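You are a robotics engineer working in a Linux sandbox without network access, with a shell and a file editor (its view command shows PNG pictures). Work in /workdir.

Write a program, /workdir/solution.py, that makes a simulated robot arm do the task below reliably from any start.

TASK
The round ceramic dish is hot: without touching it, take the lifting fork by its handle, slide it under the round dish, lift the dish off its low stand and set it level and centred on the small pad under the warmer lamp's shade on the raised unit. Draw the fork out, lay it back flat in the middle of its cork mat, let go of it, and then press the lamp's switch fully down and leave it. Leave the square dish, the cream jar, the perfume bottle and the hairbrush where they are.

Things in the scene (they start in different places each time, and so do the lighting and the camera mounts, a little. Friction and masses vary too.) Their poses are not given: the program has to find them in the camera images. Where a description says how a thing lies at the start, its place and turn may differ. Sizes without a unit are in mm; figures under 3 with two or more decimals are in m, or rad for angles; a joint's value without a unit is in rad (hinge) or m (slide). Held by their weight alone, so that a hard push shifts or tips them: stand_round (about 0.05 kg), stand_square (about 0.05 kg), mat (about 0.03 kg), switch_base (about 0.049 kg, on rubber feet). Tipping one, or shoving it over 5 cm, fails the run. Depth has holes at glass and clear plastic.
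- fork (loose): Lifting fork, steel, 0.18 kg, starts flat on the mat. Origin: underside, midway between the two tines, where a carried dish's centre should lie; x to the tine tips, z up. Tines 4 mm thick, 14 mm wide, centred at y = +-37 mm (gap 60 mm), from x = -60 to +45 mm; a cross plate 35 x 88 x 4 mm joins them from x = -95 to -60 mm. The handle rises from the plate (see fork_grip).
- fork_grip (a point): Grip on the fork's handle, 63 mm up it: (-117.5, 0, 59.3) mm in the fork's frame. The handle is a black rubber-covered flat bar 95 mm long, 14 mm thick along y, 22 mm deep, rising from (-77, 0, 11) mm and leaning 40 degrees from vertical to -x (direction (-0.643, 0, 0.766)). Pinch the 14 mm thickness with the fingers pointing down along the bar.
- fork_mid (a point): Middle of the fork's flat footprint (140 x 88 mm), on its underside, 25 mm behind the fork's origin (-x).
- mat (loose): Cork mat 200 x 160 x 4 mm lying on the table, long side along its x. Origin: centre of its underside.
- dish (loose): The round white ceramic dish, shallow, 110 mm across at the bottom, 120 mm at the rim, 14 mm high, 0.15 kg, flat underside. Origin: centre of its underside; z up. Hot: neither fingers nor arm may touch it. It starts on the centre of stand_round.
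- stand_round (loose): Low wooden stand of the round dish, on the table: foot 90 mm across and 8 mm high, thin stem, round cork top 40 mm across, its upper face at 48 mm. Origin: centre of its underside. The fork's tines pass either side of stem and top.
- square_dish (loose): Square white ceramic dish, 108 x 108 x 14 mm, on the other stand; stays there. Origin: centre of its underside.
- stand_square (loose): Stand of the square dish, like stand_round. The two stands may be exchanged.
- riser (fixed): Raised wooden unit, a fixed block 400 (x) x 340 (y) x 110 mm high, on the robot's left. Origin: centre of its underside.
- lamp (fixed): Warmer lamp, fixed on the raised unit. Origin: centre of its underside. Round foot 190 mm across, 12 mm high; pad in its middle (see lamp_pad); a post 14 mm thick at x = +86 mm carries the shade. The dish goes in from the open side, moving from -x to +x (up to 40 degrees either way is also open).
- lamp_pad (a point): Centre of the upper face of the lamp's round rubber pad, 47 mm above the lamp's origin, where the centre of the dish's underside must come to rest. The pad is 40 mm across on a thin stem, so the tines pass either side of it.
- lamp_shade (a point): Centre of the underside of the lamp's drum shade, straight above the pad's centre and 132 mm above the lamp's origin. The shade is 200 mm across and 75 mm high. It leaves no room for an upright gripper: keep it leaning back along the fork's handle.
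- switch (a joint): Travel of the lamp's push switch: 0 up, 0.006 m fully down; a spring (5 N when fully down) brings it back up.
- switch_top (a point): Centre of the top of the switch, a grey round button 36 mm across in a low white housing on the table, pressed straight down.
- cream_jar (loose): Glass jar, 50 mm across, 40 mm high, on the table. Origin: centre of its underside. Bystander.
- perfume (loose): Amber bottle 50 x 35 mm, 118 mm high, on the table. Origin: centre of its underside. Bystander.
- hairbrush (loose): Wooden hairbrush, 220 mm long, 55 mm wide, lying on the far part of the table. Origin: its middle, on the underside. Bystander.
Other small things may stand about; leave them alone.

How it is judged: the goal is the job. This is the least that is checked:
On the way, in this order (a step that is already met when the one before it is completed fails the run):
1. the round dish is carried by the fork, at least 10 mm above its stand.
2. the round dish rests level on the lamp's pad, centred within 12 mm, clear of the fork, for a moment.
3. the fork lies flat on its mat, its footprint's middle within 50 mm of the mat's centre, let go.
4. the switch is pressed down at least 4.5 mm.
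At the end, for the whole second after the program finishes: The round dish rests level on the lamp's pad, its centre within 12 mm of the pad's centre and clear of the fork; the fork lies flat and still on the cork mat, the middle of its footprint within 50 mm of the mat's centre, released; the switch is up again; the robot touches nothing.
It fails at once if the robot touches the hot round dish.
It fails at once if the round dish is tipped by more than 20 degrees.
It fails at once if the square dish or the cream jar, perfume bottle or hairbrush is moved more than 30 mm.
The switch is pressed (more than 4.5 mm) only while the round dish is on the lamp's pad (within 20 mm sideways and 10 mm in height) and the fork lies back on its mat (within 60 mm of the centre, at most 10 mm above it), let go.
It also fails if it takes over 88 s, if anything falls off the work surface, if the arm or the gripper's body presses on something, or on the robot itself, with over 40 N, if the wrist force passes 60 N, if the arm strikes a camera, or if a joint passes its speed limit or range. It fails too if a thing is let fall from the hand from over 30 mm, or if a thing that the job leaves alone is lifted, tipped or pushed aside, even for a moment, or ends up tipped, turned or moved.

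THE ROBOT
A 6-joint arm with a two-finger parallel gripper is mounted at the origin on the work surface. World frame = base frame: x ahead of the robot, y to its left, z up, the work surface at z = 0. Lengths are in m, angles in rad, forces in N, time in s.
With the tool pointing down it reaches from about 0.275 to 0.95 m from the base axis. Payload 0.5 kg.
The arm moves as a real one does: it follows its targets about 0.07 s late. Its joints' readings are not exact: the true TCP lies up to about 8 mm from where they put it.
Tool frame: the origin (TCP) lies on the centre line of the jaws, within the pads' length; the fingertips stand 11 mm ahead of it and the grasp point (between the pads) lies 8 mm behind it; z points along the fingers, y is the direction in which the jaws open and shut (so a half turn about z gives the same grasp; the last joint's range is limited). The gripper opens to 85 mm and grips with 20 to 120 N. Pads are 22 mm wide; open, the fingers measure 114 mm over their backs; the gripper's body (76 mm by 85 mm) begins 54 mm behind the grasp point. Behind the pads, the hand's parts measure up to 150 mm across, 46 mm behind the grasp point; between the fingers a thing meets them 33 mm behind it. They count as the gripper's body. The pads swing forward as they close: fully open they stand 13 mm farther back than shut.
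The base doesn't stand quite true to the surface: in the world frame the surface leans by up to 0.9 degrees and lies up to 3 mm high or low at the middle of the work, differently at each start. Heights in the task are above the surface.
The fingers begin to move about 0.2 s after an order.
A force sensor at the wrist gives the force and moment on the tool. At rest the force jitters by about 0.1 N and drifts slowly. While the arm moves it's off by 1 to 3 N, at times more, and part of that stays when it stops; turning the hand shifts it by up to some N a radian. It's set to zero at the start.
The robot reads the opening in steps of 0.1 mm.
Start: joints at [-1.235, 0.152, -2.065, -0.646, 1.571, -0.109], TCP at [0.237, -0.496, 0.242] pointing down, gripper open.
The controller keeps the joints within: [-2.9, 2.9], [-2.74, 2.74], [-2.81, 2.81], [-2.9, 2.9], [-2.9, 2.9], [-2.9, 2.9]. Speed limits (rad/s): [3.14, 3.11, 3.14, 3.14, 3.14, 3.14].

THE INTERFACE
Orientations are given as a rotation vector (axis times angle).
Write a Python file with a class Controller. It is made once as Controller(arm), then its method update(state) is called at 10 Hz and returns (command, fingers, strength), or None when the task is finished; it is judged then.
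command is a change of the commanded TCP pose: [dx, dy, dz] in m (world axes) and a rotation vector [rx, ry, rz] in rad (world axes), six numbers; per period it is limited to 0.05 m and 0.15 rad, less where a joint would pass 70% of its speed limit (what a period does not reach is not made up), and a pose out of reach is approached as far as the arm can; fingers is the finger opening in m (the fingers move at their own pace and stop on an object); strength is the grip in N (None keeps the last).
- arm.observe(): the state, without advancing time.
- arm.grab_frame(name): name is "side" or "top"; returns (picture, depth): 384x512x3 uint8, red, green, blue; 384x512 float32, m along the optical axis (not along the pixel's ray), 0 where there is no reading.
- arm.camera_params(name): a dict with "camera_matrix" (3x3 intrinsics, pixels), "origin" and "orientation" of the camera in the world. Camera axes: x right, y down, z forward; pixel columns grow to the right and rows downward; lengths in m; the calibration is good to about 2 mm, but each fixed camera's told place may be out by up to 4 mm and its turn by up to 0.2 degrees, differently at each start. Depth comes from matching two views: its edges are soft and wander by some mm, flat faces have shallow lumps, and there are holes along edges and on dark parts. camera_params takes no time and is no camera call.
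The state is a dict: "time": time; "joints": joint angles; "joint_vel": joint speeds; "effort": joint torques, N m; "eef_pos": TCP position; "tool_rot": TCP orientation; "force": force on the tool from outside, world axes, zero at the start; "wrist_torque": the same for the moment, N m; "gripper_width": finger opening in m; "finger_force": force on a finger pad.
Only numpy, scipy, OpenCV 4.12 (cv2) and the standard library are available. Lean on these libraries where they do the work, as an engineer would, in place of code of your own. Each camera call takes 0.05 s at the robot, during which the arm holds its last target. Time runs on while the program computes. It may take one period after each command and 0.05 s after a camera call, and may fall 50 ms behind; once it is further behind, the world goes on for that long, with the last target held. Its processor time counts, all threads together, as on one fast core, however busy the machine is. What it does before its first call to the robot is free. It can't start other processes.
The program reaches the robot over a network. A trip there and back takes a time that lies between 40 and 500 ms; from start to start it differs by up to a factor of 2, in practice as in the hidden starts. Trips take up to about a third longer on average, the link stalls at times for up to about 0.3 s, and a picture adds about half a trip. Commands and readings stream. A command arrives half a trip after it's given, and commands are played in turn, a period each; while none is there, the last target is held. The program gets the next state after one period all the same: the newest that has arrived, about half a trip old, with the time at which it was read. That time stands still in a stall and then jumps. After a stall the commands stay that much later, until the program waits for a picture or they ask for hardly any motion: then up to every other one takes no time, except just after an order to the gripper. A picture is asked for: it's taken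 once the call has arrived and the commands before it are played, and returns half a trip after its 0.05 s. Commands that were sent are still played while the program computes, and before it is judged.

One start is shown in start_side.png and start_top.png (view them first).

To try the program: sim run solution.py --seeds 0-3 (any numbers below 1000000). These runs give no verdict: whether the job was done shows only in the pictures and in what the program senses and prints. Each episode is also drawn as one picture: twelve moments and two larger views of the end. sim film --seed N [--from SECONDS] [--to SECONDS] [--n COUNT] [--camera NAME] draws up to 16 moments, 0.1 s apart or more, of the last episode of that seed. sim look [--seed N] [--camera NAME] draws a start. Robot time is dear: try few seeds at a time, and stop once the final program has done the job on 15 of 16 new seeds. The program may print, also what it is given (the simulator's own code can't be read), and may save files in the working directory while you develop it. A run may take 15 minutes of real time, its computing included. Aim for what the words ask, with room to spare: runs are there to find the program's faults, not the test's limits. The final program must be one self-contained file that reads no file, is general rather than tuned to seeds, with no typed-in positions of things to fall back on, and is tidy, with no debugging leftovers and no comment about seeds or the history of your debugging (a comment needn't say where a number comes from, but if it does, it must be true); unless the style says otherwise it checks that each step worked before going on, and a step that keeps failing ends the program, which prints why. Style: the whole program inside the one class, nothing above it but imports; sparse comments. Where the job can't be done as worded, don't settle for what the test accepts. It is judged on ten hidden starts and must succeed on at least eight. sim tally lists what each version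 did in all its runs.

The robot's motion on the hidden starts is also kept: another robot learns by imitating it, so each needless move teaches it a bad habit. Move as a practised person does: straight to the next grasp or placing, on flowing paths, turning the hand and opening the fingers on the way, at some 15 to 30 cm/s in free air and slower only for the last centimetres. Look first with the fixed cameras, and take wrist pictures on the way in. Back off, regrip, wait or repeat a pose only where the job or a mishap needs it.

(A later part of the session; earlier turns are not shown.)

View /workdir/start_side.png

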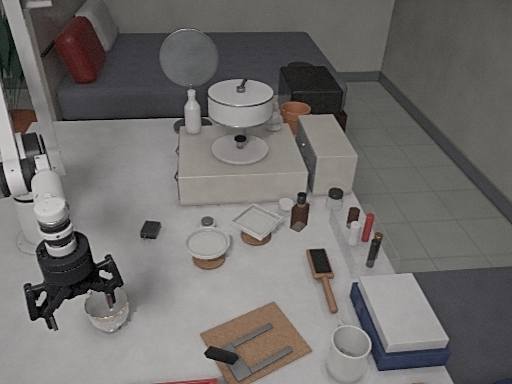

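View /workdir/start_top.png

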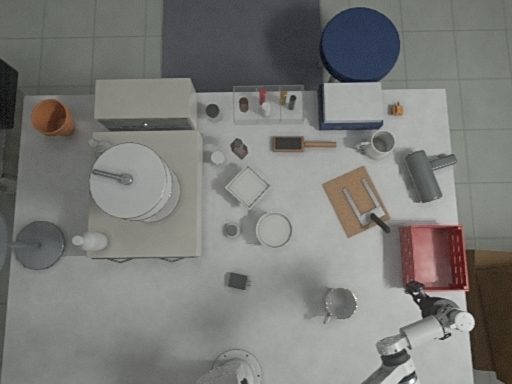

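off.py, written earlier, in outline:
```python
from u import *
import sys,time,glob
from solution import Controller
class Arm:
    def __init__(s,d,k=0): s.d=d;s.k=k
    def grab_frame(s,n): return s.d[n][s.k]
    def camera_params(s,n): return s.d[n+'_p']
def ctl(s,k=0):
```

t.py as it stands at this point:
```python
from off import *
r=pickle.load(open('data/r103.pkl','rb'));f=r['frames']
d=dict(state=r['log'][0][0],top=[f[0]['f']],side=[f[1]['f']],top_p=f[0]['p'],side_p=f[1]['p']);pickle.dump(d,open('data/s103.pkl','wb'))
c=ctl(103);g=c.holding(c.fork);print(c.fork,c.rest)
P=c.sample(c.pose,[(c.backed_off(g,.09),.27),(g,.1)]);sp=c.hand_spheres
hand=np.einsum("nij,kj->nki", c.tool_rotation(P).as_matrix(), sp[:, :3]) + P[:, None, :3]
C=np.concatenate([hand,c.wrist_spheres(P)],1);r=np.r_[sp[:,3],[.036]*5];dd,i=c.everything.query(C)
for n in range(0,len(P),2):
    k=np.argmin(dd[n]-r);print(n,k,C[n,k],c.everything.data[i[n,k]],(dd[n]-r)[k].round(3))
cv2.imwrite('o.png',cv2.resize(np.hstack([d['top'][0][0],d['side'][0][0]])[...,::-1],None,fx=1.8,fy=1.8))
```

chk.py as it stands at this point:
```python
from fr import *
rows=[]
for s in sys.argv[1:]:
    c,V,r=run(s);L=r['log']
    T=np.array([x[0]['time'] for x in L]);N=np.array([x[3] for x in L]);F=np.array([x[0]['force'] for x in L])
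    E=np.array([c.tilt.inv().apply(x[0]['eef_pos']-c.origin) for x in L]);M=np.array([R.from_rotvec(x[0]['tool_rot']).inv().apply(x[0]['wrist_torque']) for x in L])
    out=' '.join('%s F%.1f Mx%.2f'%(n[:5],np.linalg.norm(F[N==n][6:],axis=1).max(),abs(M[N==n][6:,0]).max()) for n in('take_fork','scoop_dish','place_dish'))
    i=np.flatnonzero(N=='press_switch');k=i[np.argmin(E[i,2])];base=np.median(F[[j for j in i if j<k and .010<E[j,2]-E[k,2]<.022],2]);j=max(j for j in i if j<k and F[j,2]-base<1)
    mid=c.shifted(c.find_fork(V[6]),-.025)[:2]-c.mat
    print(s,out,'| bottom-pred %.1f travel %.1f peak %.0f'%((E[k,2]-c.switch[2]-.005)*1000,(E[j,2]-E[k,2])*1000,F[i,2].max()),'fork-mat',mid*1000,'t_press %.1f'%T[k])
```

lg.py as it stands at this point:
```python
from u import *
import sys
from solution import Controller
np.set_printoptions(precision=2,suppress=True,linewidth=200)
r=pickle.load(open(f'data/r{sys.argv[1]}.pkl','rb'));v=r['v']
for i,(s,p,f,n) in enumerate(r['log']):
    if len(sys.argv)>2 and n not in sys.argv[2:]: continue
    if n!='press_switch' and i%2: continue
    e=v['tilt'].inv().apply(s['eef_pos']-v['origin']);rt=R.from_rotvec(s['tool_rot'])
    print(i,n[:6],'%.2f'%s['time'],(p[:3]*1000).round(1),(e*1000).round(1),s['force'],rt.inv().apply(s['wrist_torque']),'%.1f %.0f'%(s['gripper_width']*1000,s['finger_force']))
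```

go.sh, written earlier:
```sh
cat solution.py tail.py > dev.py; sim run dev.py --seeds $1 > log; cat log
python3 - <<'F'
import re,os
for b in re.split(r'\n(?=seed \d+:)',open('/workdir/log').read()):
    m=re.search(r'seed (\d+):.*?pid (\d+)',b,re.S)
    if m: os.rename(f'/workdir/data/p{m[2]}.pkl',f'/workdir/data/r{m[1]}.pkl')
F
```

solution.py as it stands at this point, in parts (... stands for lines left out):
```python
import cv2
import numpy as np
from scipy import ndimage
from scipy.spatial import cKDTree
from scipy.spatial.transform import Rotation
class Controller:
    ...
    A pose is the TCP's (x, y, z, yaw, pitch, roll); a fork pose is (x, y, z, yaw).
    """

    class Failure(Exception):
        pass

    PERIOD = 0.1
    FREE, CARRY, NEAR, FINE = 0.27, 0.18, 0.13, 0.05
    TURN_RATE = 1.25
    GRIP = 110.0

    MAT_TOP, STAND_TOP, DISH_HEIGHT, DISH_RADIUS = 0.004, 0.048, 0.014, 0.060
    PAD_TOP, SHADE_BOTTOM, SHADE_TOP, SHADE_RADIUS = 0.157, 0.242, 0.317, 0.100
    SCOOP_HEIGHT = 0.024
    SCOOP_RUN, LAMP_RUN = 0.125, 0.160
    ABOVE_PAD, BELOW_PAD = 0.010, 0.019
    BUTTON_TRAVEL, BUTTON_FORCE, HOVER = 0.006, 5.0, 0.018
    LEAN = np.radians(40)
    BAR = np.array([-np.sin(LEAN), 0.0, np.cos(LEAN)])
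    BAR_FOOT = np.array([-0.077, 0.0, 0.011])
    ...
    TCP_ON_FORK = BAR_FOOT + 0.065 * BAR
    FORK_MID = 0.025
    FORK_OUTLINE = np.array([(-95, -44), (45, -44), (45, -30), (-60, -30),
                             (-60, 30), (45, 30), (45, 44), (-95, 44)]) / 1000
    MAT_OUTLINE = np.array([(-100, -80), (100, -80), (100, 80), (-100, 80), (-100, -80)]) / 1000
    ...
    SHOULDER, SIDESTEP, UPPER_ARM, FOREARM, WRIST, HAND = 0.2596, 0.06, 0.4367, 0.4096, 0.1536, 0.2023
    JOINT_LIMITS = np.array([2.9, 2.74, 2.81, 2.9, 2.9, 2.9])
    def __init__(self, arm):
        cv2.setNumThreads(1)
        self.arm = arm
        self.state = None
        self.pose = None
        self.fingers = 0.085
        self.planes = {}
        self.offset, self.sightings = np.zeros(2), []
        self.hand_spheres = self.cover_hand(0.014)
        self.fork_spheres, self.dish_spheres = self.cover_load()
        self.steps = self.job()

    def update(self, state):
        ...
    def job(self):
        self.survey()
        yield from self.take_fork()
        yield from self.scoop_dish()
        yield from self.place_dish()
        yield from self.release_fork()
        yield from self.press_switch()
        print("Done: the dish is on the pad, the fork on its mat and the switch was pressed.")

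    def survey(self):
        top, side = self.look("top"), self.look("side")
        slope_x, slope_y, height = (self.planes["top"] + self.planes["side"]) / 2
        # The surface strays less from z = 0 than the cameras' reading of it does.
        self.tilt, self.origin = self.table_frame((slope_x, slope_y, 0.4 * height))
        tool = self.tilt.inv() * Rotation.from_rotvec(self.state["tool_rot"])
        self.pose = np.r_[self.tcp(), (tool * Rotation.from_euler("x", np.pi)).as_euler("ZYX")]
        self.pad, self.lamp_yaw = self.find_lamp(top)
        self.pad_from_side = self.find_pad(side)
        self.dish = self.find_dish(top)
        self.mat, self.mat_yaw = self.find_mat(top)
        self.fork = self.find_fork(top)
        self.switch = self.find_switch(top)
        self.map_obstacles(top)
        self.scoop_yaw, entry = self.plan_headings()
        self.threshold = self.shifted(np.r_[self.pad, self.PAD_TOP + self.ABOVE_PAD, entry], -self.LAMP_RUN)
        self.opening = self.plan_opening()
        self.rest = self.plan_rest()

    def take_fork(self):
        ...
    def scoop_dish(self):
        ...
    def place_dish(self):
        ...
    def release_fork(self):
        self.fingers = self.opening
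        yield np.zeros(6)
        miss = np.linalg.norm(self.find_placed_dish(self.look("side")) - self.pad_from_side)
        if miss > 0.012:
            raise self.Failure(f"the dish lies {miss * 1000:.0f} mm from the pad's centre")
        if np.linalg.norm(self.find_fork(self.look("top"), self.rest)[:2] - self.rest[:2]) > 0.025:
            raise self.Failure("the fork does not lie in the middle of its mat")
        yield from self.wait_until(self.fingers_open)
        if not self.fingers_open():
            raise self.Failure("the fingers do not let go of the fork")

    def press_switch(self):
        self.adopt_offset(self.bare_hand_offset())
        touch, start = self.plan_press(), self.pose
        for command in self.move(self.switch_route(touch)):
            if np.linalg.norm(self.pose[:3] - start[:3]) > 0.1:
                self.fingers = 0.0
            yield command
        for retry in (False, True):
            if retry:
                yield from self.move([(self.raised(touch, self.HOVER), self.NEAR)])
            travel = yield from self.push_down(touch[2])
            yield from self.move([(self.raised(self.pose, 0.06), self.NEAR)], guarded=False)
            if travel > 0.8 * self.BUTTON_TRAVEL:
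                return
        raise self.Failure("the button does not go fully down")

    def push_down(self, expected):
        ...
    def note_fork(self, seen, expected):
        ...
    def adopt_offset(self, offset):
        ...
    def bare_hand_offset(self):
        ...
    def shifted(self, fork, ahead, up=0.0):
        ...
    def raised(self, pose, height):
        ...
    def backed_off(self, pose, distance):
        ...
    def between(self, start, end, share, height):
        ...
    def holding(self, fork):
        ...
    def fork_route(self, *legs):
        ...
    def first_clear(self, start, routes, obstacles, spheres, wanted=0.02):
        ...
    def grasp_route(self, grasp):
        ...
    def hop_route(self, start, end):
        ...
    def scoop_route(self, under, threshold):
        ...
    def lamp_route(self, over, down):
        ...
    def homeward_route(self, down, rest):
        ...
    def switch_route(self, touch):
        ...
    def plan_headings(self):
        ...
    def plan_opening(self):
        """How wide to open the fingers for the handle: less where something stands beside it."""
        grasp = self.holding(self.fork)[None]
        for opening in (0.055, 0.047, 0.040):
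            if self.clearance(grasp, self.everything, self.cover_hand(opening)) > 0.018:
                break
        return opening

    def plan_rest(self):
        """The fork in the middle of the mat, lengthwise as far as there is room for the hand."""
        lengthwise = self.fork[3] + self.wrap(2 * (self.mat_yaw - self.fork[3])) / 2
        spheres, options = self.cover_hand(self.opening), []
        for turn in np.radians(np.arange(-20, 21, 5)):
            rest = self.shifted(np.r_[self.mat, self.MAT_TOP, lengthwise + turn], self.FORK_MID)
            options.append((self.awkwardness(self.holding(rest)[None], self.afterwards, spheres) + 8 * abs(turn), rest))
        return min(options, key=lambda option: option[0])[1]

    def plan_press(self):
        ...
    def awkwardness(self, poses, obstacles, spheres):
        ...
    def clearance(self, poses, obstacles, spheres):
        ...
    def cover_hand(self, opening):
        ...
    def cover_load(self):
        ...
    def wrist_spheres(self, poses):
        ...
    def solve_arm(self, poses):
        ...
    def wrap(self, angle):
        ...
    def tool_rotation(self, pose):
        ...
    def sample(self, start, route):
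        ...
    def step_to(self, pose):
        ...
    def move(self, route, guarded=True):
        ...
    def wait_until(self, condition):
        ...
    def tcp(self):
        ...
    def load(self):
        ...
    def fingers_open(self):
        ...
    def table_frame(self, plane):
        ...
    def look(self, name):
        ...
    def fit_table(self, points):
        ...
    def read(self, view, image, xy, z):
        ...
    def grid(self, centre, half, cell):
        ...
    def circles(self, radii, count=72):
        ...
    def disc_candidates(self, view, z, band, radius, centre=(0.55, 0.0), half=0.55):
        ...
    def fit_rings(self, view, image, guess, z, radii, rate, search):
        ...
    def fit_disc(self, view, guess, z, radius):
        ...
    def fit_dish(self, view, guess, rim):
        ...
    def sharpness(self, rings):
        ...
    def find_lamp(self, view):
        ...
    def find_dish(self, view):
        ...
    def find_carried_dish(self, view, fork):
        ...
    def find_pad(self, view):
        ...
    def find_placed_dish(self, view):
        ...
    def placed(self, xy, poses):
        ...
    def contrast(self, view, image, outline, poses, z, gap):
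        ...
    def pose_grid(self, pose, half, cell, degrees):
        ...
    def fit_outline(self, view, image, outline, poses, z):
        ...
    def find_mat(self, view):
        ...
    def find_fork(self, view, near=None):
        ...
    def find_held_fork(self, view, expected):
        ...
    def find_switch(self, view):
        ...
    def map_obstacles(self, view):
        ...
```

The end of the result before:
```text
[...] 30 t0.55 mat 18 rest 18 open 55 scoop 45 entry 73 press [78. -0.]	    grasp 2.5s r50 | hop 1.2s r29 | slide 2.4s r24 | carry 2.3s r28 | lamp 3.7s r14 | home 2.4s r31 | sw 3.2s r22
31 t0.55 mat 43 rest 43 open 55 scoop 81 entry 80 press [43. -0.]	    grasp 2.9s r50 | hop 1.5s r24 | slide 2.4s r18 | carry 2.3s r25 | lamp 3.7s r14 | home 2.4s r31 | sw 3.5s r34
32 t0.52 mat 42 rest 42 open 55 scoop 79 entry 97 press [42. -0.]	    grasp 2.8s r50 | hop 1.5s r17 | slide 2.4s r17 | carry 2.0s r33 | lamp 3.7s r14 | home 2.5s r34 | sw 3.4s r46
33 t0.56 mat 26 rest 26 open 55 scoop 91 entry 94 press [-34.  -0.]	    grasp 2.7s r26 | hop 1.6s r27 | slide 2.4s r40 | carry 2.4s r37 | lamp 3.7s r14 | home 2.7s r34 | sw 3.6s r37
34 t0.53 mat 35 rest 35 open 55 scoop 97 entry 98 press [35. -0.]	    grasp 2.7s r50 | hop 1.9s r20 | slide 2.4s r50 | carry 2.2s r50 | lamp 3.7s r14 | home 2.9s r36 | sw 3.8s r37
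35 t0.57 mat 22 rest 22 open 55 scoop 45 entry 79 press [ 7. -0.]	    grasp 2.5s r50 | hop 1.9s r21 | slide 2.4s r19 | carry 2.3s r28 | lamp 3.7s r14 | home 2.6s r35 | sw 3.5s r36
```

```bash
cd /workdir; cat > t.py <<'E'
from off import *
from scipy.spatial import cKDTree
o=[]
for s in list(range(0,36,2))+[3,33,103]:
    c=ctl(s);t=c.plan_press();c.pose=c.holding(c.rest);P=c.sample(c.pose,c.switch_route(t))
    n=np.array([np.cos(c.LEAN),0,np.sin(c.LEAN)])
    H=np.array([c.BAR_FOOT+a*c.BAR+b*n+[0,y,0] for a in np.linspace(0,.095,20) for b in(-.011,0,.011) for y in(-.007,.007)])
    H=np.c_[c.placed(H[:,:2],c.rest[[0,1,3]]),H[:,2]+.004]
    o.append(round(1000*c.clearance(P,cKDTree(H),c.cover_hand(c.opening))))
print(o)
E
python3 t.py; bash go.sh 3,103;  python3 fr.py 3 103; python3 chk.py 3 103; python3 lg.py 103 take_fork scoop_dish | sed -n 9,28p; sim film --seed 103 --from 3.5 --to 5.5 --n 4 --camera top;  sim film --seed 3 --from 22 --to 25 --n 4 --camera side
```

```text
[10, 10, 10, 10, 10, 10, 10, 10, 10, 10, 10, 10, 10, 10, 10, 10, 10, 10, 10, 10, 4]
seed 3: ran (25.6 s, 0.64 s of it while the program computed)
  peaks (forces smoothed over 0.04 s; joint_speed as a share of its limit): {'wrist_N': 16.52, 'joint_speed': 0.4}
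  printed:
    Done: the dish is on the pad, the fork on its mat and the switch was pressed.
    pid 16417
seed 103: ran (25.82 s, 0.66 s of it while the program computed)
  peaks (forces smoothed over 0.04 s; joint_speed as a share of its limit): {'wrist_N': 11.9, 'joint_speed': 0.48}
  printed:
    Done: the dish is on the pad, the fork on its mat and the switch was pressed.
    pid 16419
seed 3 drawn, picture: /workdir/pics/film_50_3.png
seed 103 drawn, picture: /workdir/pics/film_50_103.png
2 run
3 grasp [0.  1.4] hand [-3.   0.4] fork_err [-1.  4.] dish on fork err [-1.5 -4.5] placed [ 2.6 -6. ] side-top [0.1 9.3]
103 grasp [ 0.6 12. ] hand [-0.2  9.5] fork_err [2. 4.] dish on fork err [-0.5 -4. ] placed [ 2.4 -2.2] side-top [-5.8  0.5]
3 take_ F3.6 Mx0.06 scoop F5.3 Mx0.14 place F5.3 Mx0.05 | bottom-pred -1.2 travel 7.4 peak 15 fork-mat [-0.9  0.2] t_press 23.5
103 take_ F3.4 Mx0.07 scoop F5.0 Mx0.11 place F5.3 Mx0.08 | bottom-pred 2.3 travel 6.5 peak 11 fork-mat [-1.8  0.6] t_press 23.7
16 take_f 2.38 [ 423.7 -480.8  109.3] [ 374.1 -485.8  156.7] [-0.57 -1.49 -0.29] [ 0.03 -0.36  0.  ] 40.0 0
18 take_f 2.59 [ 441.8 -475.2   86.8] [ 399.  -486.5  136.5] [-1.07  3.04 -0.32] [-0.01 -0.45 -0.01] 40.0 0
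20 take_f 2.78 [ 452.8 -471.8   73.1] [ 420.5 -482.1  113.1] [-0.05  0.56  0.48] [ 0.01 -0.42 -0.  ] 40.0 0
22 take_f 2.98 [ 458.7 -470.    65.7] [ 439.2 -475.4   89.4] [-0.18  0.13  1.3 ] [-0.05 -0.43 -0.02] 40.0 0
24 take_f 3.19 [ 459.4 -469.7   64.8] [ 452.1 -472.1   74.5] [-0.83 -0.33  0.24] [ 0.03 -0.42 -0.  ] 40.0 0
26 take_f 3.37 [ 459.4 -469.7   64.8] [ 458.1 -470.4   67.1] [-0.37  0.59 -0.47] [ 0.02 -0.44  0.  ] 40.0 0
28 take_f 3.58 [ 459.4 -469.7   64.8] [ 459.6 -470.2   65.7] [-0.57  0.79  0.32] [ 0.01 -0.44 -0.  ] 40.0 0
30 take_f 3.78 [ 459.4 -469.7   64.8] [ 459.7 -470.5   65.9] [-0.65  0.08  0.59] [-0.07 -0.42  0.  ] 18.0 0
32 scoop_ 4.17 [ 460.  -457.7   66.5] [ 460.  -470.8   66.4] [-0.96  1.03  2.82] [-0.01 -0.21 -0.11] 12.6 107
34 scoop_ 4.41 [ 460.7 -457.    78.1] [ 460.  -470.7   66.3] [-2.34  0.16  6.66] [-0.24  0.08 -0.16] 12.6 107
36 scoop_ 4.61 [ 464.5 -453.3   95. ] [ 458.4 -467.9   68. ] [-1.17  0.98 -1.87] [ 0.03 -0.84 -0.02] 12.6 107
38 scoop_ 4.81 [ 474.2 -445.   100.7] [ 460.1 -464.6   83.9] [ 0.05 -0.51 -1.48] [-0.   -0.8  -0.01] 12.6 107
40 scoop_ 5.01 [ 486.9 -433.9   98.1] [ 469.2 -458.8   96.3] [-1.8   0.45 -0.69] [ 0.01 -0.79 -0.01] 12.6 107
42 scoop_ 5.21 [ 499.6 -421.6   89.1] [ 482.1 -449.4   99.8] [ 0.5   0.37 -1.44] [-0.   -0.76 -0.02] 12.6 107
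44 scoop_ 5.40 [ 504.3 -416.9   84.9] [ 495.2 -437.7   92.9] [-0.25  1.65 -1.05] [ 0.02 -0.78 -0.03] 12.6 107
46 scoop_ 5.61 [ 506.5 -412.4   84.8] [ 503.1 -429.1   85.1] [-1.2   0.86 -1.97] [ 0.   -0.77 -0.03] 12.6 107
48 scoop_ 6.21 [ 509.1 -403.9   84.8] [ 503.8 -429.1   85.2] [-1.29  0.45 -1.59] [ 0.04 -0.78 -0.03] 12.6 107
50 scoop_ 6.41 [ 516.1 -381.7   84.8] [ 506.4 -425.5   84.6] [-0.99  0.35 -2.18] [-0.01 -0.81 -0.03] 12.6 107
52 scoop_ 6.61 [ 523.8 -356.9   84.8] [ 512.  -403.5   84.4] [-1.79  0.44 -3.17] [ 0.05 -0.8  -0.02] 12.6 107
54 scoop_ 6.81 [ 531.5 -332.2   84.8] [ 520.  -378.2   85.5] [-2.7   0.27 -0.62] [ 0.03 -0.78 -0.02] 12.6 107
picture: /workdir/pics/part_1_103.png
picture: /workdir/pics/part_2_3.png
```

View /workdir/o.png

View /workdir/pics/part_1_103.png

View /workdir/pics/part_2_3.png

```bash
cd /workdir; sim tally
```

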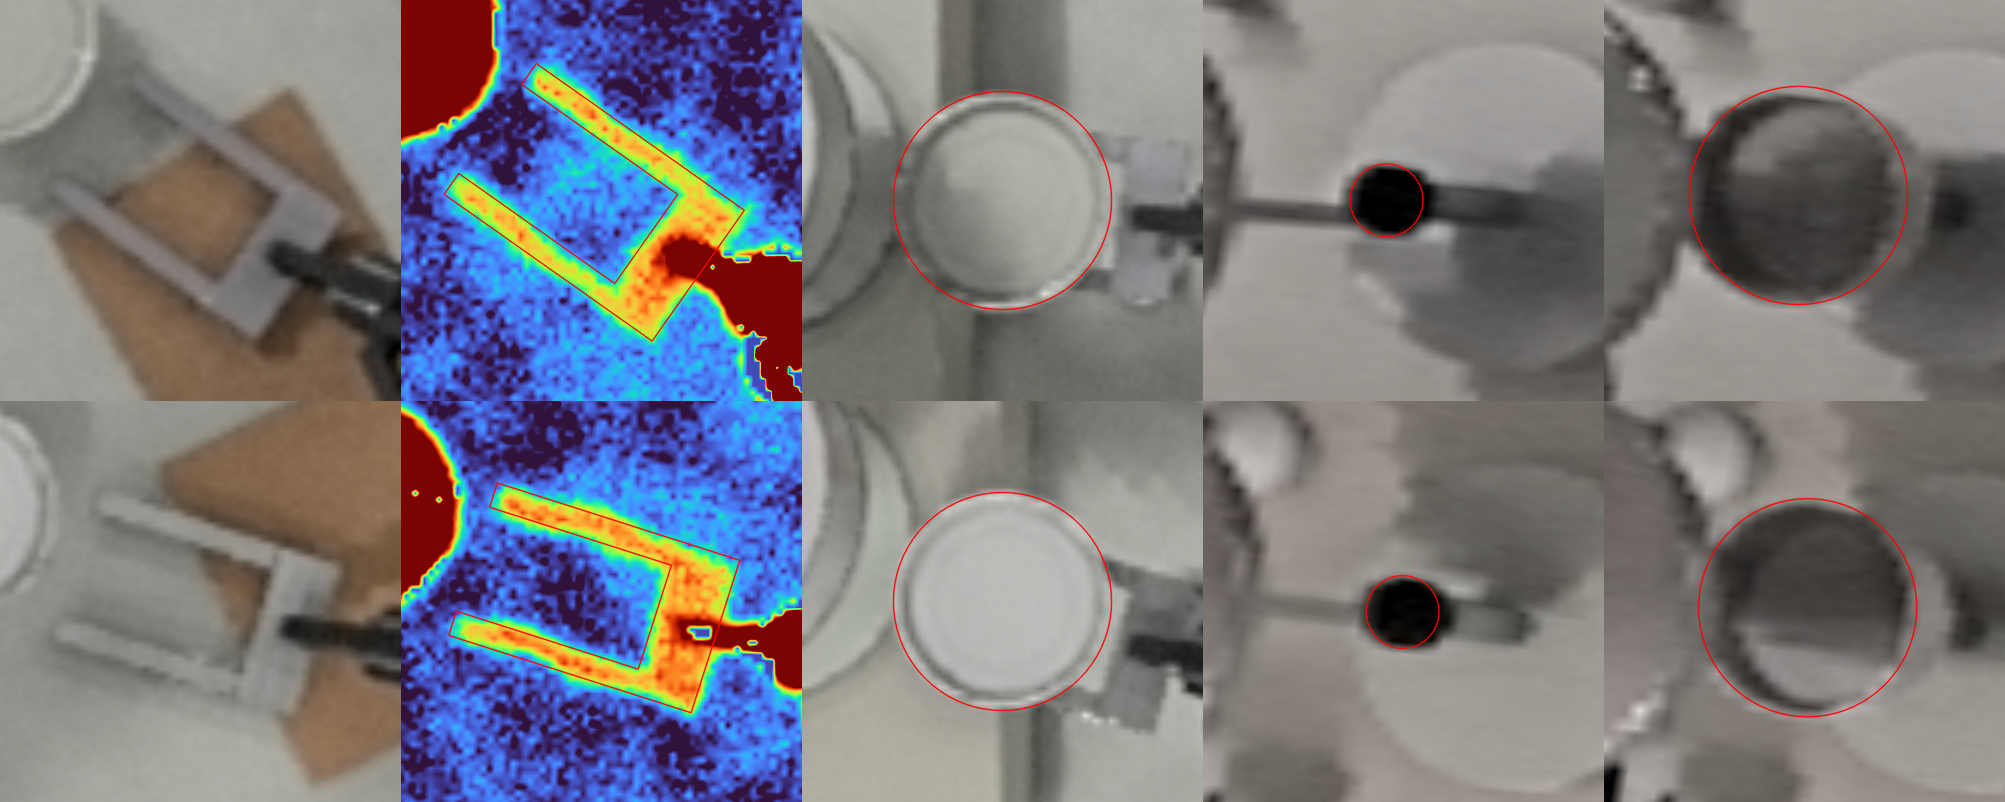

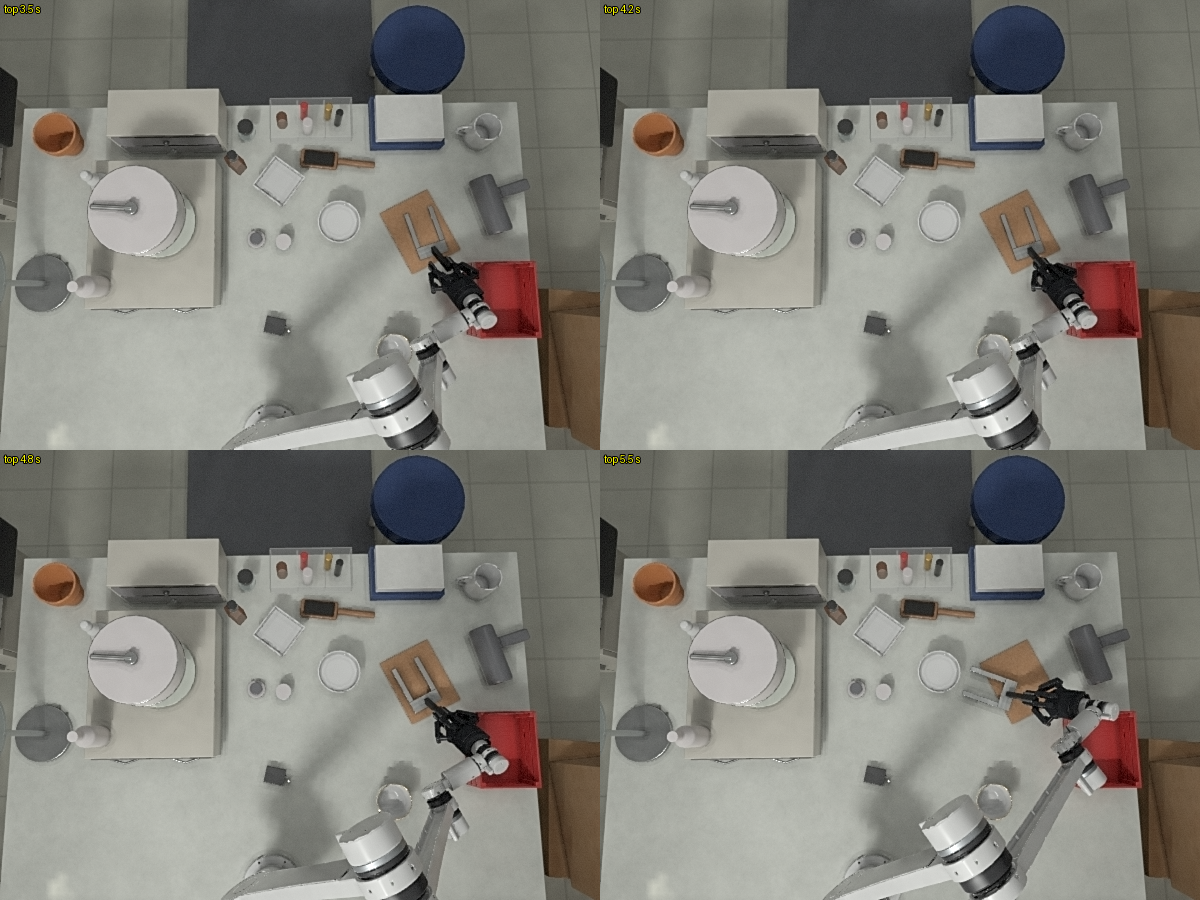

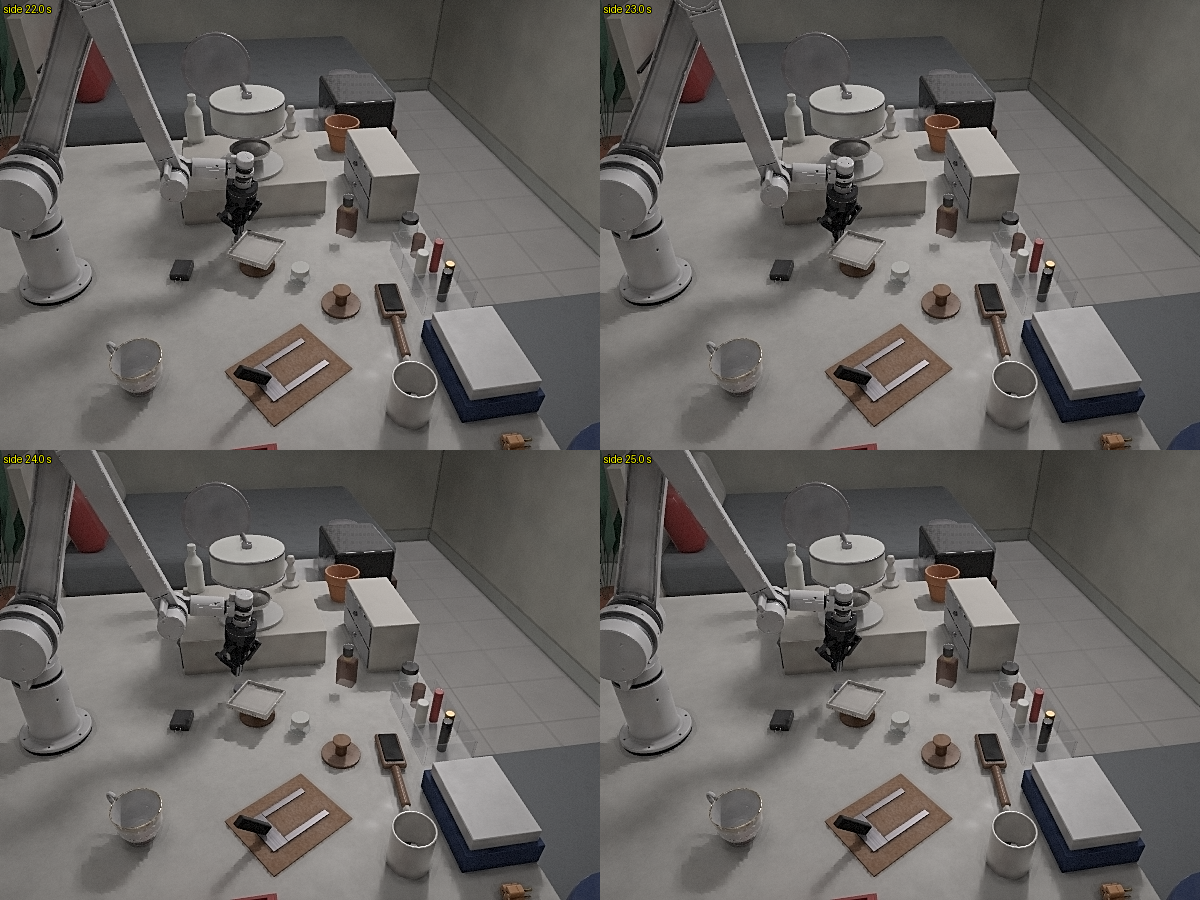

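```text
version 1, grab.py: 2 runs, on seeds 0-1; peak wrist force 0 N, highest fall 0 mm, largest shift of a thing to be left alone 0 mm
version 2, grab.py: 10 runs, on seeds 2-11; peak wrist force 0 N, highest fall 0 mm, largest shift of a thing to be left alone 0 mm
version 3, wander.py: 1 runs, on seeds 0; peak wrist force 1 N, highest fall 0 mm, largest shift of a thing to be left alone 0 mm
version 4, dev.py: 1 runs, on seeds 1; peak wrist force 23 N, highest fall 0 mm, largest shift of a thing to be left alone 0 mm
version 5, dev.py: 3 runs, on seeds 2-4; peak wrist force 14 N, highest fall 0 mm, largest shift of a thing to be left alone 0 mm
version 6, grab.py: 24 runs, on seeds 12-35; peak wrist force 0 N, highest fall 0 mm, largest shift of a thing to be left alone 0 mm
version 7, dev.py: 3 runs, on seeds 6,14,17; peak wrist force 13 N, highest fall 0 mm, largest shift of a thing to be left alone 0 mm
version 8, dev.py: 4 runs, on seeds 100-103; peak wrist force 16 N, highest fall 0 mm, largest shift of a thing to be left alone 0 mm
version 9, dev.py: 2 runs, on seeds 3,103; peak wrist force 16 N, highest fall 0 mm, largest shift of a thing to be left alone 0 mm
The program as it stands hasn't run.
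```

```bash
cd /workdir; python3 - <<'E'
s=open('solution.py').read()
a=s.index('        for opening in (0.055');b=s.index('    def plan_rest')
s=s[:a]+'''        return 0.055 if self.clearance(grasp, self.everything, self.cover_hand(0.055)) > 0.018 else 0.047

'''+s[b:]
s=s.replace('''        yield from self.release_fork()
        yield from self.press_switch()
        print("Done: the dish is on the pad, the fork on its mat and the switch was pressed.")''','''        dish_miss, fork_miss = yield from self.release_fork()
        travel = yield from self.press_switch()
        print(f"Done: dish {dish_miss * 1000:.0f} mm from the pad's centre, fork {fork_miss * 1000:.0f} mm "
              f"from the mat's, button pressed about {travel * 1000:.0f} mm to its stop.")''')
a=s.index('        miss = np.linalg.norm(self.find_placed');b=s.index('    def press_switch')
s=s[:a]+'''        dish_miss = np.linalg.norm(self.find_placed_dish(self.look("side")) - self.pad_from_side)
        # The slanting view adds a few millimetres of doubt to the 12 mm allowed.
        if dish_miss > 0.015:
            raise self.Failure(f"the dish lies {dish_miss * 1000:.0f} mm from the pad's centre")
        fork_miss = np.linalg.norm(self.find_fork(self.look("top"), self.rest)[:2] - self.rest[:2])
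        if fork_miss > 0.025:
            raise self.Failure("the fork does not lie in the middle of its mat")
        yield from self.wait_until(self.fingers_open)
        if not self.fingers_open():
            raise self.Failure("the fingers do not let go of the fork")
        return dish_miss, fork_miss

'''+s[b:]
s=s.replace('''self.BUTTON_TRAVEL:
                return
''','''self.BUTTON_TRAVEL:
                return travel
''')
s=s.replace("    FREE, CARRY, NEAR, FINE = 0.27, 0.18, 0.13, 0.05\n","    FREE, CARRY, NEAR, FINE = 0.27, 0.18, 0.13, 0.05  # m/s\n").replace("TURN_RATE = 1.25\n","TURN_RATE = 1.25  # rad/s\n")
s=s.replace("""        self.pose = None
""","""        self.pose = None  # the commanded one
""")
s=s.replace('''        self.threshold = self.shifted(np.r_''','''        # The threshold is the fork's pose with the dish just outside the shade.
        self.threshold = self.shifted(np.r_''')
open('solution.py','w').write(s)
E
sed -n 64,420p solution.py; awk 'length>120' solution.py
```

```text
            return None

    # ---- The job ----

    def job(self):
        self.survey()
        yield from self.take_fork()
        yield from self.scoop_dish()
        yield from self.place_dish()
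        dish_miss, fork_miss = yield from self.release_fork()
        travel = yield from self.press_switch()
        print(f"Done: dish {dish_miss * 1000:.0f} mm from the pad's centre, fork {fork_miss * 1000:.0f} mm "
              f"from the mat's, button pressed about {travel * 1000:.0f} mm to its stop.")

    def survey(self):
        top, side = self.look("top"), self.look("side")
        slope_x, slope_y, height = (self.planes["top"] + self.planes["side"]) / 2
        # The surface strays less from z = 0 than the cameras' reading of it does.
        self.tilt, self.origin = self.table_frame((slope_x, slope_y, 0.4 * height))
        tool = self.tilt.inv() * Rotation.from_rotvec(self.state["tool_rot"])
        self.pose = np.r_[self.tcp(), (tool * Rotation.from_euler("x", np.pi)).as_euler("ZYX")]
        self.pad, self.lamp_yaw = self.find_lamp(top)
        self.pad_from_side = self.find_pad(side)
        self.dish = self.find_dish(top)
        self.mat, self.mat_yaw = self.find_mat(top)
        self.fork = self.find_fork(top)
        self.switch = self.find_switch(top)
        self.map_obstacles(top)
        self.scoop_yaw, entry = self.plan_headings()
        # The threshold is the fork's pose with the dish just outside the shade.
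        self.threshold = self.shifted(np.r_[self.pad, self.PAD_TOP + self.ABOVE_PAD, entry], -self.LAMP_RUN)
        self.opening = self.plan_opening()
        self.rest = self.plan_rest()

    def take_fork(self):
        self.fingers = self.opening
        for _ in range(3):
            grasp = self.holding(self.fork)
            yield from self.move(self.grasp_route(grasp))
            self.fingers = 0.0
            yield from self.wait_until(lambda: not self.fingers_open())
            pinched = self.find_fork(self.look("top"), self.fork)
            yield from self.wait_until(lambda: self.state["finger_force"] > 0.5 * self.GRIP
                                       or self.state["gripper_width"] < 0.005)
            if 0.009 < self.state["gripper_width"] < 0.018:
                self.note_fork(pinched, self.fork)
                self.fork[:2] = pinched[:2]
                return
            self.fingers = self.opening
            yield from self.wait_until(self.fingers_open)
            yield from self.move([(self.backed_off(grasp, 0.085), self.NEAR)])
            self.fork = self.find_fork(self.look("top"))
        raise self.Failure("the fingers keep missing the fork's handle")

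    def scoop_dish(self):
        under = np.r_[self.dish, self.SCOOP_HEIGHT, self.scoop_yaw]
        ready = self.shifted(under, -self.SCOOP_RUN)
        yield from self.move(self.hop_route(self.fork, ready))
        self.note_fork(self.find_held_fork(self.look("top"), ready), ready)
        self.empty_load = self.load()
        yield from self.move(self.scoop_route(under, self.threshold))

    def place_dish(self):
        dish = self.find_carried_dish(self.look("top"), self.threshold)
        over = self.shifted(self.threshold, self.LAMP_RUN)
        over[:2] -= dish - self.threshold[:2]
        down = self.shifted(over, 0, -self.ABOVE_PAD - self.BELOW_PAD)
        # Back at the mat, the offset that was measured there holds again.
        offset_at_mat, _ = self.sightings[0]
        rest = self.rest + np.r_[self.offset - offset_at_mat, 0, 0]
        lowered, loads = self.holding(down)[2] + 0.006, []
        for command in self.move(self.lamp_route(over, down) + self.homeward_route(down, rest)):
            if self.tcp()[2] < lowered:
                loads.append(self.load() - self.empty_load)
                if len(loads) == 5 and np.median(loads) > 0.22:
                    raise self.Failure("the pad has not taken the dish's weight")
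            yield command

    def release_fork(self):
        self.fingers = self.opening
        yield np.zeros(6)
        dish_miss = np.linalg.norm(self.find_placed_dish(self.look("side")) - self.pad_from_side)
        # The slanting view adds a few millimetres of doubt to the 12 mm allowed.
        if dish_miss > 0.015:
            raise self.Failure(f"the dish lies {dish_miss * 1000:.0f} mm from the pad's centre")
        fork_miss = np.linalg.norm(self.find_fork(self.look("top"), self.rest)[:2] - self.rest[:2])
        if fork_miss > 0.025:
            raise self.Failure("the fork does not lie in the middle of its mat")
        yield from self.wait_until(self.fingers_open)
        if not self.fingers_open():
            raise self.Failure("the fingers do not let go of the fork")
        return dish_miss, fork_miss

    def press_switch(self):
        self.adopt_offset(self.bare_hand_offset())
        touch, start = self.plan_press(), self.pose
        for command in self.move(self.switch_route(touch)):
            if np.linalg.norm(self.pose[:3] - start[:3]) > 0.1:
                self.fingers = 0.0
            yield command
        for retry in (False, True):
            if retry:
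                yield from self.move([(self.raised(touch, self.HOVER), self.NEAR)])
            travel = yield from self.push_down(touch[2])
            yield from self.move([(self.raised(self.pose, 0.06), self.NEAR)], guarded=False)
            if travel > 0.8 * self.BUTTON_TRAVEL:
                return travel
        raise self.Failure("the button does not go fully down")

    def push_down(self, expected):
        """Press until the hard stop is felt; returns how far the button went.

        Readings come late, so the target leads the last one by no more than the travel
        that the spring's force says is left, and creeps beyond that.
        """
        free_forces, free_height, last_time = [], expected + self.HOVER, None
        for _ in range(100):
            if self.pose[2] < expected - 0.022:
                break
            height, force = self.tcp()[2], self.state["force"][2]
            fresh, last_time = self.state["time"] != last_time, self.state["time"]
            if fresh and height < expected + self.HOVER + 0.002 and (height > expected + 0.010 or not free_forces):
                free_forces.append(force)
            target = expected + 0.010
            if free_forces and height < expected + self.HOVER - 0.002:
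                push = force - np.median(free_forces)
                if push > 1.5 * self.BUTTON_FORCE:
                    return free_height - height
                if push < 1.0:
                    free_height = height
                left = self.BUTTON_TRAVEL * np.clip((self.BUTTON_FORCE - push) / 4, 0, 1)
                target = min(height - left, self.pose[2] - (0.0002 if fresh else 0))
            yield self.step_to(self.raised(self.pose, np.clip(target - self.pose[2], -0.0015, 0)))
        return 0.0

    # ---- The offset between where the arm's readings and the top camera put things ----

    def note_fork(self, seen, expected):
        self.adopt_offset(self.offset + seen[:2] - expected[:2])
        self.sightings.append((self.offset, expected[3]))

    def adopt_offset(self, offset):
        self.pose = self.pose + np.r_[offset - self.offset, 0, 0, 0, 0]
        self.offset = offset

    def bare_hand_offset(self):
        """The jaws centre the fork only sideways, so only that part of a sighting is the hand's."""
        offsets, yaws = map(np.array, zip(*self.sightings))
        across = np.c_[-np.sin(yaws), np.cos(yaws)]
        return np.linalg.solve(across.T @ across + 0.2 * np.eye(2), across.T @ np.sum(across * offsets, axis=1))

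    # ---- Routes: lists of (pose, speed on the way to it) ----

    def shifted(self, fork, ahead, up=0.0):
        return fork + [ahead * np.cos(fork[3]), ahead * np.sin(fork[3]), up, 0]

    def raised(self, pose, height):
        return pose + [0, 0, height, 0, 0, 0]

    def backed_off(self, pose, distance):
        return pose - np.r_[distance * self.tool_rotation(pose).apply([0, 0, 1]), 0, 0, 0]

    def between(self, start, end, share, height):
        point = start + share * (end - start)
        point[2] = height
        return point

    def holding(self, fork):
        tcp = self.shifted(fork, self.TCP_ON_FORK[0], self.TCP_ON_FORK[2])
        return np.r_[tcp, -self.LEAN, 0]

    def fork_route(self, *legs):
        return [(self.holding(fork), speed) for fork, speed in legs]

    def first_clear(self, start, routes, obstacles, spheres, wanted=0.02):
        """The first of the routes that keeps its distance, or else the one that comes nearest to that."""
        best_room, best = -0.002, None
        for route in routes:
            room = self.clearance(self.sample(start, route), obstacles, spheres)
            if room > best_room + 0.002:
                best_room, best = room, route
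            if best_room > wanted:
                break
        if best is None:
            raise self.Failure("something stands in the way")
        return best

    def grasp_route(self, grasp):
        routes = ([(self.backed_off(grasp, back), self.FREE), (self.backed_off(grasp, 0.03), self.CARRY),
                   (grasp, 0.08)] for back in (0.09, 0.12, 0.15))
        return self.first_clear(self.pose, routes, self.everything, self.cover_hand(self.opening))

    def hop_route(self, start, end):
        routes = (self.fork_route((self.shifted(start, 0, 0.012), 0.08),
                                  (self.between(start, end, inset, height), self.CARRY),
                                  (self.between(end, start, inset, height), self.FREE), (end, self.NEAR))
                  for height in (0.04, 0.065, 0.09, 0.12) for inset in (0.25, 0.0))
        return self.first_clear(self.holding(start), routes, self.everything, self.fork_spheres, 0.016)

    def scoop_route(self, under, threshold):
        lifted = np.r_[under[:2], self.STAND_TOP + 0.010, under[3]]
        carries = (self.fork_route((self.between(under, threshold, 0, height), self.NEAR),
                                   (self.between(under, threshold, share, threshold[2] - 0.005), self.CARRY),
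                                   (threshold, self.CARRY))
                   for height, share in ((0.095, 0.45), (0.12, 0.3), (0.15, 0.15)))
        return (self.fork_route((self.shifted(under, -0.015), self.NEAR), (under, self.FINE), (lifted, self.FINE))
                + self.first_clear(self.holding(lifted), carries, self.bystanders, self.dish_spheres))

    def lamp_route(self, over, down):
        return self.fork_route((self.shifted(over, -0.015), self.NEAR), (over, 0.04), (down, 0.035),
                               (self.shifted(down, -0.015), self.FINE), (self.shifted(down, -0.11), self.CARRY))

    def homeward_route(self, down, rest):
        out = self.shifted(down, -self.LAMP_RUN, 0.015)
        routes = (self.fork_route((self.between(out, rest, 0.3, height + 0.03), self.FREE),
                                  (self.between(out, rest, share, height), self.FREE),
                                  (self.shifted(rest, 0, 0.06), self.FREE),
                                  (self.shifted(rest, 0, 0.012), self.CARRY), (rest, 0.04))
                  for height, share in ((0.11, 0.85), (0.14, 0.95), (0.16, 1.0)))
        return (self.fork_route((out, self.FREE))
                + self.first_clear(self.holding(out), routes, self.afterwards, self.fork_spheres))

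    def switch_route(self, touch):
        clear = self.backed_off(self.pose, 0.085)
        routes = ([(clear, self.CARRY), (self.between(clear, touch, 0.2, height + 0.015), self.FREE),
                   (np.r_[self.between(clear, touch, share, height)[:3], touch[3:]], self.FREE),
                   (self.raised(touch, 0.07), self.FREE), (self.raised(touch, self.HOVER), self.CARRY)]
                  for height, share in ((0.145, 0.85), (0.17, 1.0)))
        return self.first_clear(self.pose, routes, self.afterwards, self.hand_spheres)

    # ---- Planning ----

    def plan_headings(self):
        """Directions in which the fork goes under the dish and under the shade."""
        entries = []
        for turn in np.radians(np.arange(-35, 36, 5)):
            inside = np.r_[self.pad, self.PAD_TOP - self.BELOW_PAD, self.lamp_yaw + turn]
            poses = np.linspace(self.holding(self.shifted(inside, -self.LAMP_RUN)), self.holding(inside), 6)
            entries.append((self.awkwardness(poses, self.bystanders, self.hand_spheres) + abs(turn) ** 2, inside[3]))
        scoops = []
        for yaw in self.fork[3] + np.radians(np.arange(-150, 151, 5)):
            under = np.r_[self.dish, self.SCOOP_HEIGHT, yaw]
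            ready = self.shifted(under, -self.SCOOP_RUN)
            poses = np.r_[np.linspace(self.holding(self.shifted(ready, 0, 0.06)), self.holding(ready), 4),
                          np.linspace(self.holding(ready), self.holding(under), 6)]
            travel = np.linalg.norm(ready[:2] - self.fork[:2])
            scoops.append((self.awkwardness(poses, self.bystanders, self.fork_spheres) + 2 * travel
                           + 0.4 * abs(yaw - self.fork[3]), yaw))
        cost, scoop, entry = min((a + b + 0.5 * abs(entry - scoop), scoop, entry)
                                 for a, scoop in scoops for b, entry in entries)
        if not np.isfinite(cost):
            raise self.Failure("there is no free way for the fork under the dish and into the lamp")
        return scoop, entry

    def plan_opening(self):
        """How wide to open the fingers for the handle: less where something stands beside it."""
        grasp = self.holding(self.fork)[None]
        return 0.055 if self.clearance(grasp, self.everything, self.cover_hand(0.055)) > 0.018 else 0.047

    def plan_rest(self):
        """The fork in the middle of the mat, lengthwise as far as there is room for the hand."""
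        lengthwise = self.fork[3] + self.wrap(2 * (self.mat_yaw - self.fork[3])) / 2
        spheres, options = self.cover_hand(self.opening), []
        for turn in np.radians(np.arange(-20, 21, 5)):
            rest = self.shifted(np.r_[self.mat, self.MAT_TOP, lengthwise + turn], self.FORK_MID)
            options.append((self.awkwardness(self.holding(rest)[None], self.afterwards, spheres) + 8 * abs(turn), rest))
        return min(options, key=lambda option: option[0])[1]

    def plan_press(self):
        """The hand's pose on the button: upright unless it has to lean away from a neighbour."""
        options = []
        for lean in np.radians([0, 12, 24]):
            for yaw in self.rest[3] + np.radians(np.arange(-135, 136, 15)):
                pose = np.r_[self.switch, yaw, -lean, 0]
                low_edge = [-0.008 if lean else 0, 0, 0.011]
                pose[:3] -= self.tool_rotation(pose).apply(low_edge)
                poses = np.linspace(self.raised(pose, -0.006), self.raised(pose, 0.09), 5)
                options.append((self.awkwardness(poses, self.afterwards, self.hand_spheres)
                                + 0.3 * abs(yaw - self.rest[3]) + lean, pose))
        cost, pose = min(options, key=lambda option: option[0])
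        if not np.isfinite(cost):
            raise self.Failure("there is no room for the hand above the switch")
        return pose

    def awkwardness(self, poses, obstacles, spheres):
        """Cost of coming close to obstacles, joint limits or the arm's own base."""
        joints, _, knuckle = self.solve_arm(poses)
        spare = np.min(self.JOINT_LIMITS - np.abs(joints))
        from_base = np.min(np.hypot(knuckle[:, 0], knuckle[:, 1]))
        if not (spare > 0.05 and from_base > 0.15):
            return np.inf
        room = self.clearance(poses, obstacles, spheres)
        if room < 0.002:
            return np.inf
        return (8 * max(0, 1 - room / 0.035) ** 2 + 3 * max(0, 1 - spare / 0.3) ** 2
                + 3 * max(0, (0.23 - from_base) / 0.08) ** 2)

    def clearance(self, poses, obstacles, spheres):
        hand = np.einsum("nij,kj->nki", self.tool_rotation(poses).as_matrix(), spheres[:, :3]) + poses[:, None, :3]
        centres = np.concatenate([hand, self.wrist_spheres(poses)], axis=1)
        radii = np.r_[spheres[:, 3], np.full(centres.shape[1] - len(spheres), 0.036)]
        return min(0.05, np.min(obstacles.query(centres, distance_upper_bound=0.09)[0] - radii))

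    def cover_hand(self, opening):
        """Spheres (x, y, z, radius) in the tool frame that cover the hand at this finger opening."""
        half = 500 * opening
        pivot, crank = np.array([25 + half, 25 + 0.55 * half]), np.array([60, 85])
        finger = [(0, half + 3, 0, 12), (0, half + 8, 16, 13), (-11, *pivot, 9), (11, *pivot, 9), (0, 25, 55, 21)]
        finger += [(0, *(pivot + share * (crank - pivot)), 10) for share in (0.25, 0.5, 0.75, 1)]
        body = [(0, 0, back, 44) for back in (85, 115, 145)] + [(0, 0, 200, 38)]
        return np.r_[finger, np.multiply(finger, [1, -1, 1, 1]), body] * [1, 1, -1, 1] / 1000

    def cover_load(self):
        """The same for the hand with the fork, and for the hand with fork and dish."""
        hand = self.cover_hand(0.014)
        fork = [(x, y, 0.004) for x in np.linspace(-0.088, 0.038, 10) for y in (-0.037, 0.037)]
        fork += [(-0.088, y, 0.004) for y in (-0.018, 0, 0.018)]
        fork += [self.BAR_FOOT + along * self.BAR for along in (0.015, 0.035)]
        dish = [(x, y, 0.011) for x, y in self.circles(self.DISH_RADIUS - 0.007, 24)]
        to_tool = self.tool_rotation(np.array([0, 0, 0, 0, -self.LEAN, 0])).inv()
        fork, dish = (np.c_[to_tool.apply(part - self.TCP_ON_FORK), np.full(len(part), 0.007)] for part in (fork, dish))
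        return np.r_[hand, fork], np.r_[hand, fork, dish]

    def wrist_spheres(self, poses):
        """Centres along the wrist link and along the fourth joint's motor."""
        joints, wrist, knuckle = self.solve_arm(poses)
        right = np.c_[np.sin(joints[:, 0]), -np.cos(joints[:, 0]), np.zeros(len(poses))]
        return np.stack([knuckle + share * (wrist - knuckle) for share in (0, 0.33, 0.67)]
                        + [knuckle + out * right for out in (0.045, 0.09)], axis=1)

    def solve_arm(self, poses):
        """Joint angles (nan out of reach), wrist centres and fourth-joint centres for poses."""
        tool = self.tool_rotation(poses)
        wrist = poses[:, :3] - self.HAND * tool.apply([0, 0, 1])
        with np.errstate(invalid="ignore"):
            pan = np.arctan2(wrist[:, 1], wrist[:, 0]) - np.arcsin(
                np.minimum(1, self.SIDESTEP / np.hypot(wrist[:, 0], wrist[:, 1])))
            in_plane = Rotation.from_euler("z", -pan[:, None]) * tool * Rotation.from_euler("x", np.pi)
            pitch, swing, spin = in_plane.as_euler("YXZ").T
            knuckle = wrist - self.WRIST * np.c_[np.cos(pitch) * np.cos(pan), np.cos(pitch) * np.sin(pan), -np.sin(pitch)]
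            out, up = knuckle[:, 0] * np.cos(pan) + knuckle[:, 1] * np.sin(pan), knuckle[:, 2] - self.SHOULDER
            elbow = np.arccos((out ** 2 + up ** 2 - self.UPPER_ARM ** 2 - self.FOREARM ** 2)
                              / (2 * self.UPPER_ARM * self.FOREARM))
        shoulder = np.arctan2(out, up) - np.arctan2(self.FOREARM * np.sin(elbow),
                                                    self.UPPER_ARM + self.FOREARM * np.cos(elbow))
        joints = np.c_[pan, shoulder, -elbow, pitch - shoulder - elbow + np.pi / 2, swing + np.pi / 2, -spin]
        return joints, wrist, knuckle

    # ---- Motion ----

    def wrap(self, angle):
        return (angle + np.pi) % (2 * np.pi) - np.pi

    def tool_rotation(self, pose):
        return Rotation.from_euler("ZYX", pose[..., 3:] + [0, 0, np.pi])

    def sample(self, start, route):
            knuckle = wrist - self.WRIST * np.c_[np.cos(pitch) * np.cos(pan), np.cos(pitch) * np.sin(pan), -np.sin(pitch)]
        fits = [self.fit_dish(view, guess, rim) for guess in self.disc_candidates(view, rim - 0.006, 0.012, self.DISH_RADIUS)]
```

```bash
cd /workdir; python3 - <<'E'
s=open('solution.py').read()
s=s.replace('''            knuckle = wrist - self.WRIST * np.c_[np.cos(pitch) * np.cos(pan), np.cos(pitch) * np.sin(pan), -np.sin(pitch)]
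''','''            link = np.c_[np.cos(pitch) * np.cos(pan), np.cos(pitch) * np.sin(pan), -np.sin(pitch)]
            knuckle = wrist - self.WRIST * link
''')
s=s.replace('''        fits = [self.fit_dish(view, guess, rim) for guess in self.disc_candidates(view, rim - 0.006, 0.012, self.DISH_RADIUS)]
''','''        guesses = self.disc_candidates(view, rim - 0.006, 0.012, self.DISH_RADIUS)
        fits = [self.fit_dish(view, guess, rim) for guess in guesses]
''')
s=s.replace("half = 500 * opening\n","half = 1000 * opening / 2  # mm, like the other figures here\n")
open('solution.py','w').write(s)
E
sim run solution.py --seeds 200-207
```

```text
seed 200: ran (24.64 s, 0.62 s of it while the program computed)
  peaks (forces smoothed over 0.04 s; joint_speed as a share of its limit): {'wrist_N': 15.76, 'joint_speed': 0.51}
  printed:
    Done: dish 2 mm from the pad's centre, fork 2 mm from the mat's, button pressed about 7 mm to its stop.
seed 201: ran (25.58 s, 0.57 s of it while the program computed)
  peaks (forces smoothed over 0.04 s; joint_speed as a share of its limit): {'wrist_N': 15.95, 'joint_speed': 0.39}
  printed:
    Done: dish 3 mm from the pad's centre, fork 3 mm from the mat's, button pressed about 6 mm to its stop.
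seed 202: ran (25.64 s, 0.61 s of it while the program computed)
  peaks (forces smoothed over 0.04 s; joint_speed as a share of its limit): {'wrist_N': 9.79, 'joint_speed': 0.43}
  printed:
    Done: dish 1 mm from the pad's centre, fork 2 mm from the mat's, button pressed about 6 mm to its stop.
seed 203: ran (25.01 s, 0.63 s of it while the program computed)
  peaks (forces smoothed over 0.04 s; joint_speed as a share of its limit): {'wrist_N': 11.63, 'joint_speed': 0.43}
  printed:
    Done: dish 1 mm from the pad's centre, fork 1 mm from the mat's, button pressed about 7 mm to its stop.
seed 204: ran (25.17 s, 0.89 s of it while the program computed)
  peaks (forces smoothed over 0.04 s; joint_speed as a share of its limit): {'wrist_N': 11.12, 'joint_speed': 0.41}
  printed:
    Done: dish 3 mm from the pad's centre, fork 1 mm from the mat's, button pressed about 7 mm to its stop.
seed 205: ran (24.28 s, 0.78 s of it while the program computed)
  peaks (forces smoothed over 0.04 s; joint_speed as a share of its limit): {'wrist_N': 11.11, 'joint_speed': 0.44}
  printed:
    Done: dish 2 mm from the pad's centre, fork 2 mm from the mat's, button pressed about 6 mm to its stop.
seed 206: ran (26.85 s, 0.86 s of it while the program computed)
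  peaks (forces smoothed over 0.04 s; joint_speed as a share of its limit): {'wrist_N': 12.25, 'joint_speed': 0.43}
  printed:
    Done: dish 2 mm from the pad's centre, fork 2 mm from the mat's, button pressed about 7 mm to its stop.
seed 207: ran (25.49 s, 0.39 s of it while the program computed)
  peaks (forces smoothed over 0.04 s; joint_speed as a share of its limit): {'wrist_N': 13.8, 'joint_speed': 0.42}
  printed:
    Done: dish 2 mm from the pad's centre, fork 2 mm from the mat's, button pressed about 7 mm to its stop.
seed 200 drawn, picture: /workdir/pics/film_58_200.png
seed 201 drawn, picture: /workdir/pics/film_58_201.png
seed 202 drawn, picture: /workdir/pics/film_58_202.png
seed 203 drawn, picture: /workdir/pics/film_58_203.png
seed 204 drawn, picture: /workdir/pics/film_58_204.png
seed 205 drawn, picture: /workdir/pics/film_58_205.png
seed 206 drawn, picture: /workdir/pics/film_58_206.png
seed 207 drawn, picture: /workdir/pics/film_58_207.png
8 run
```

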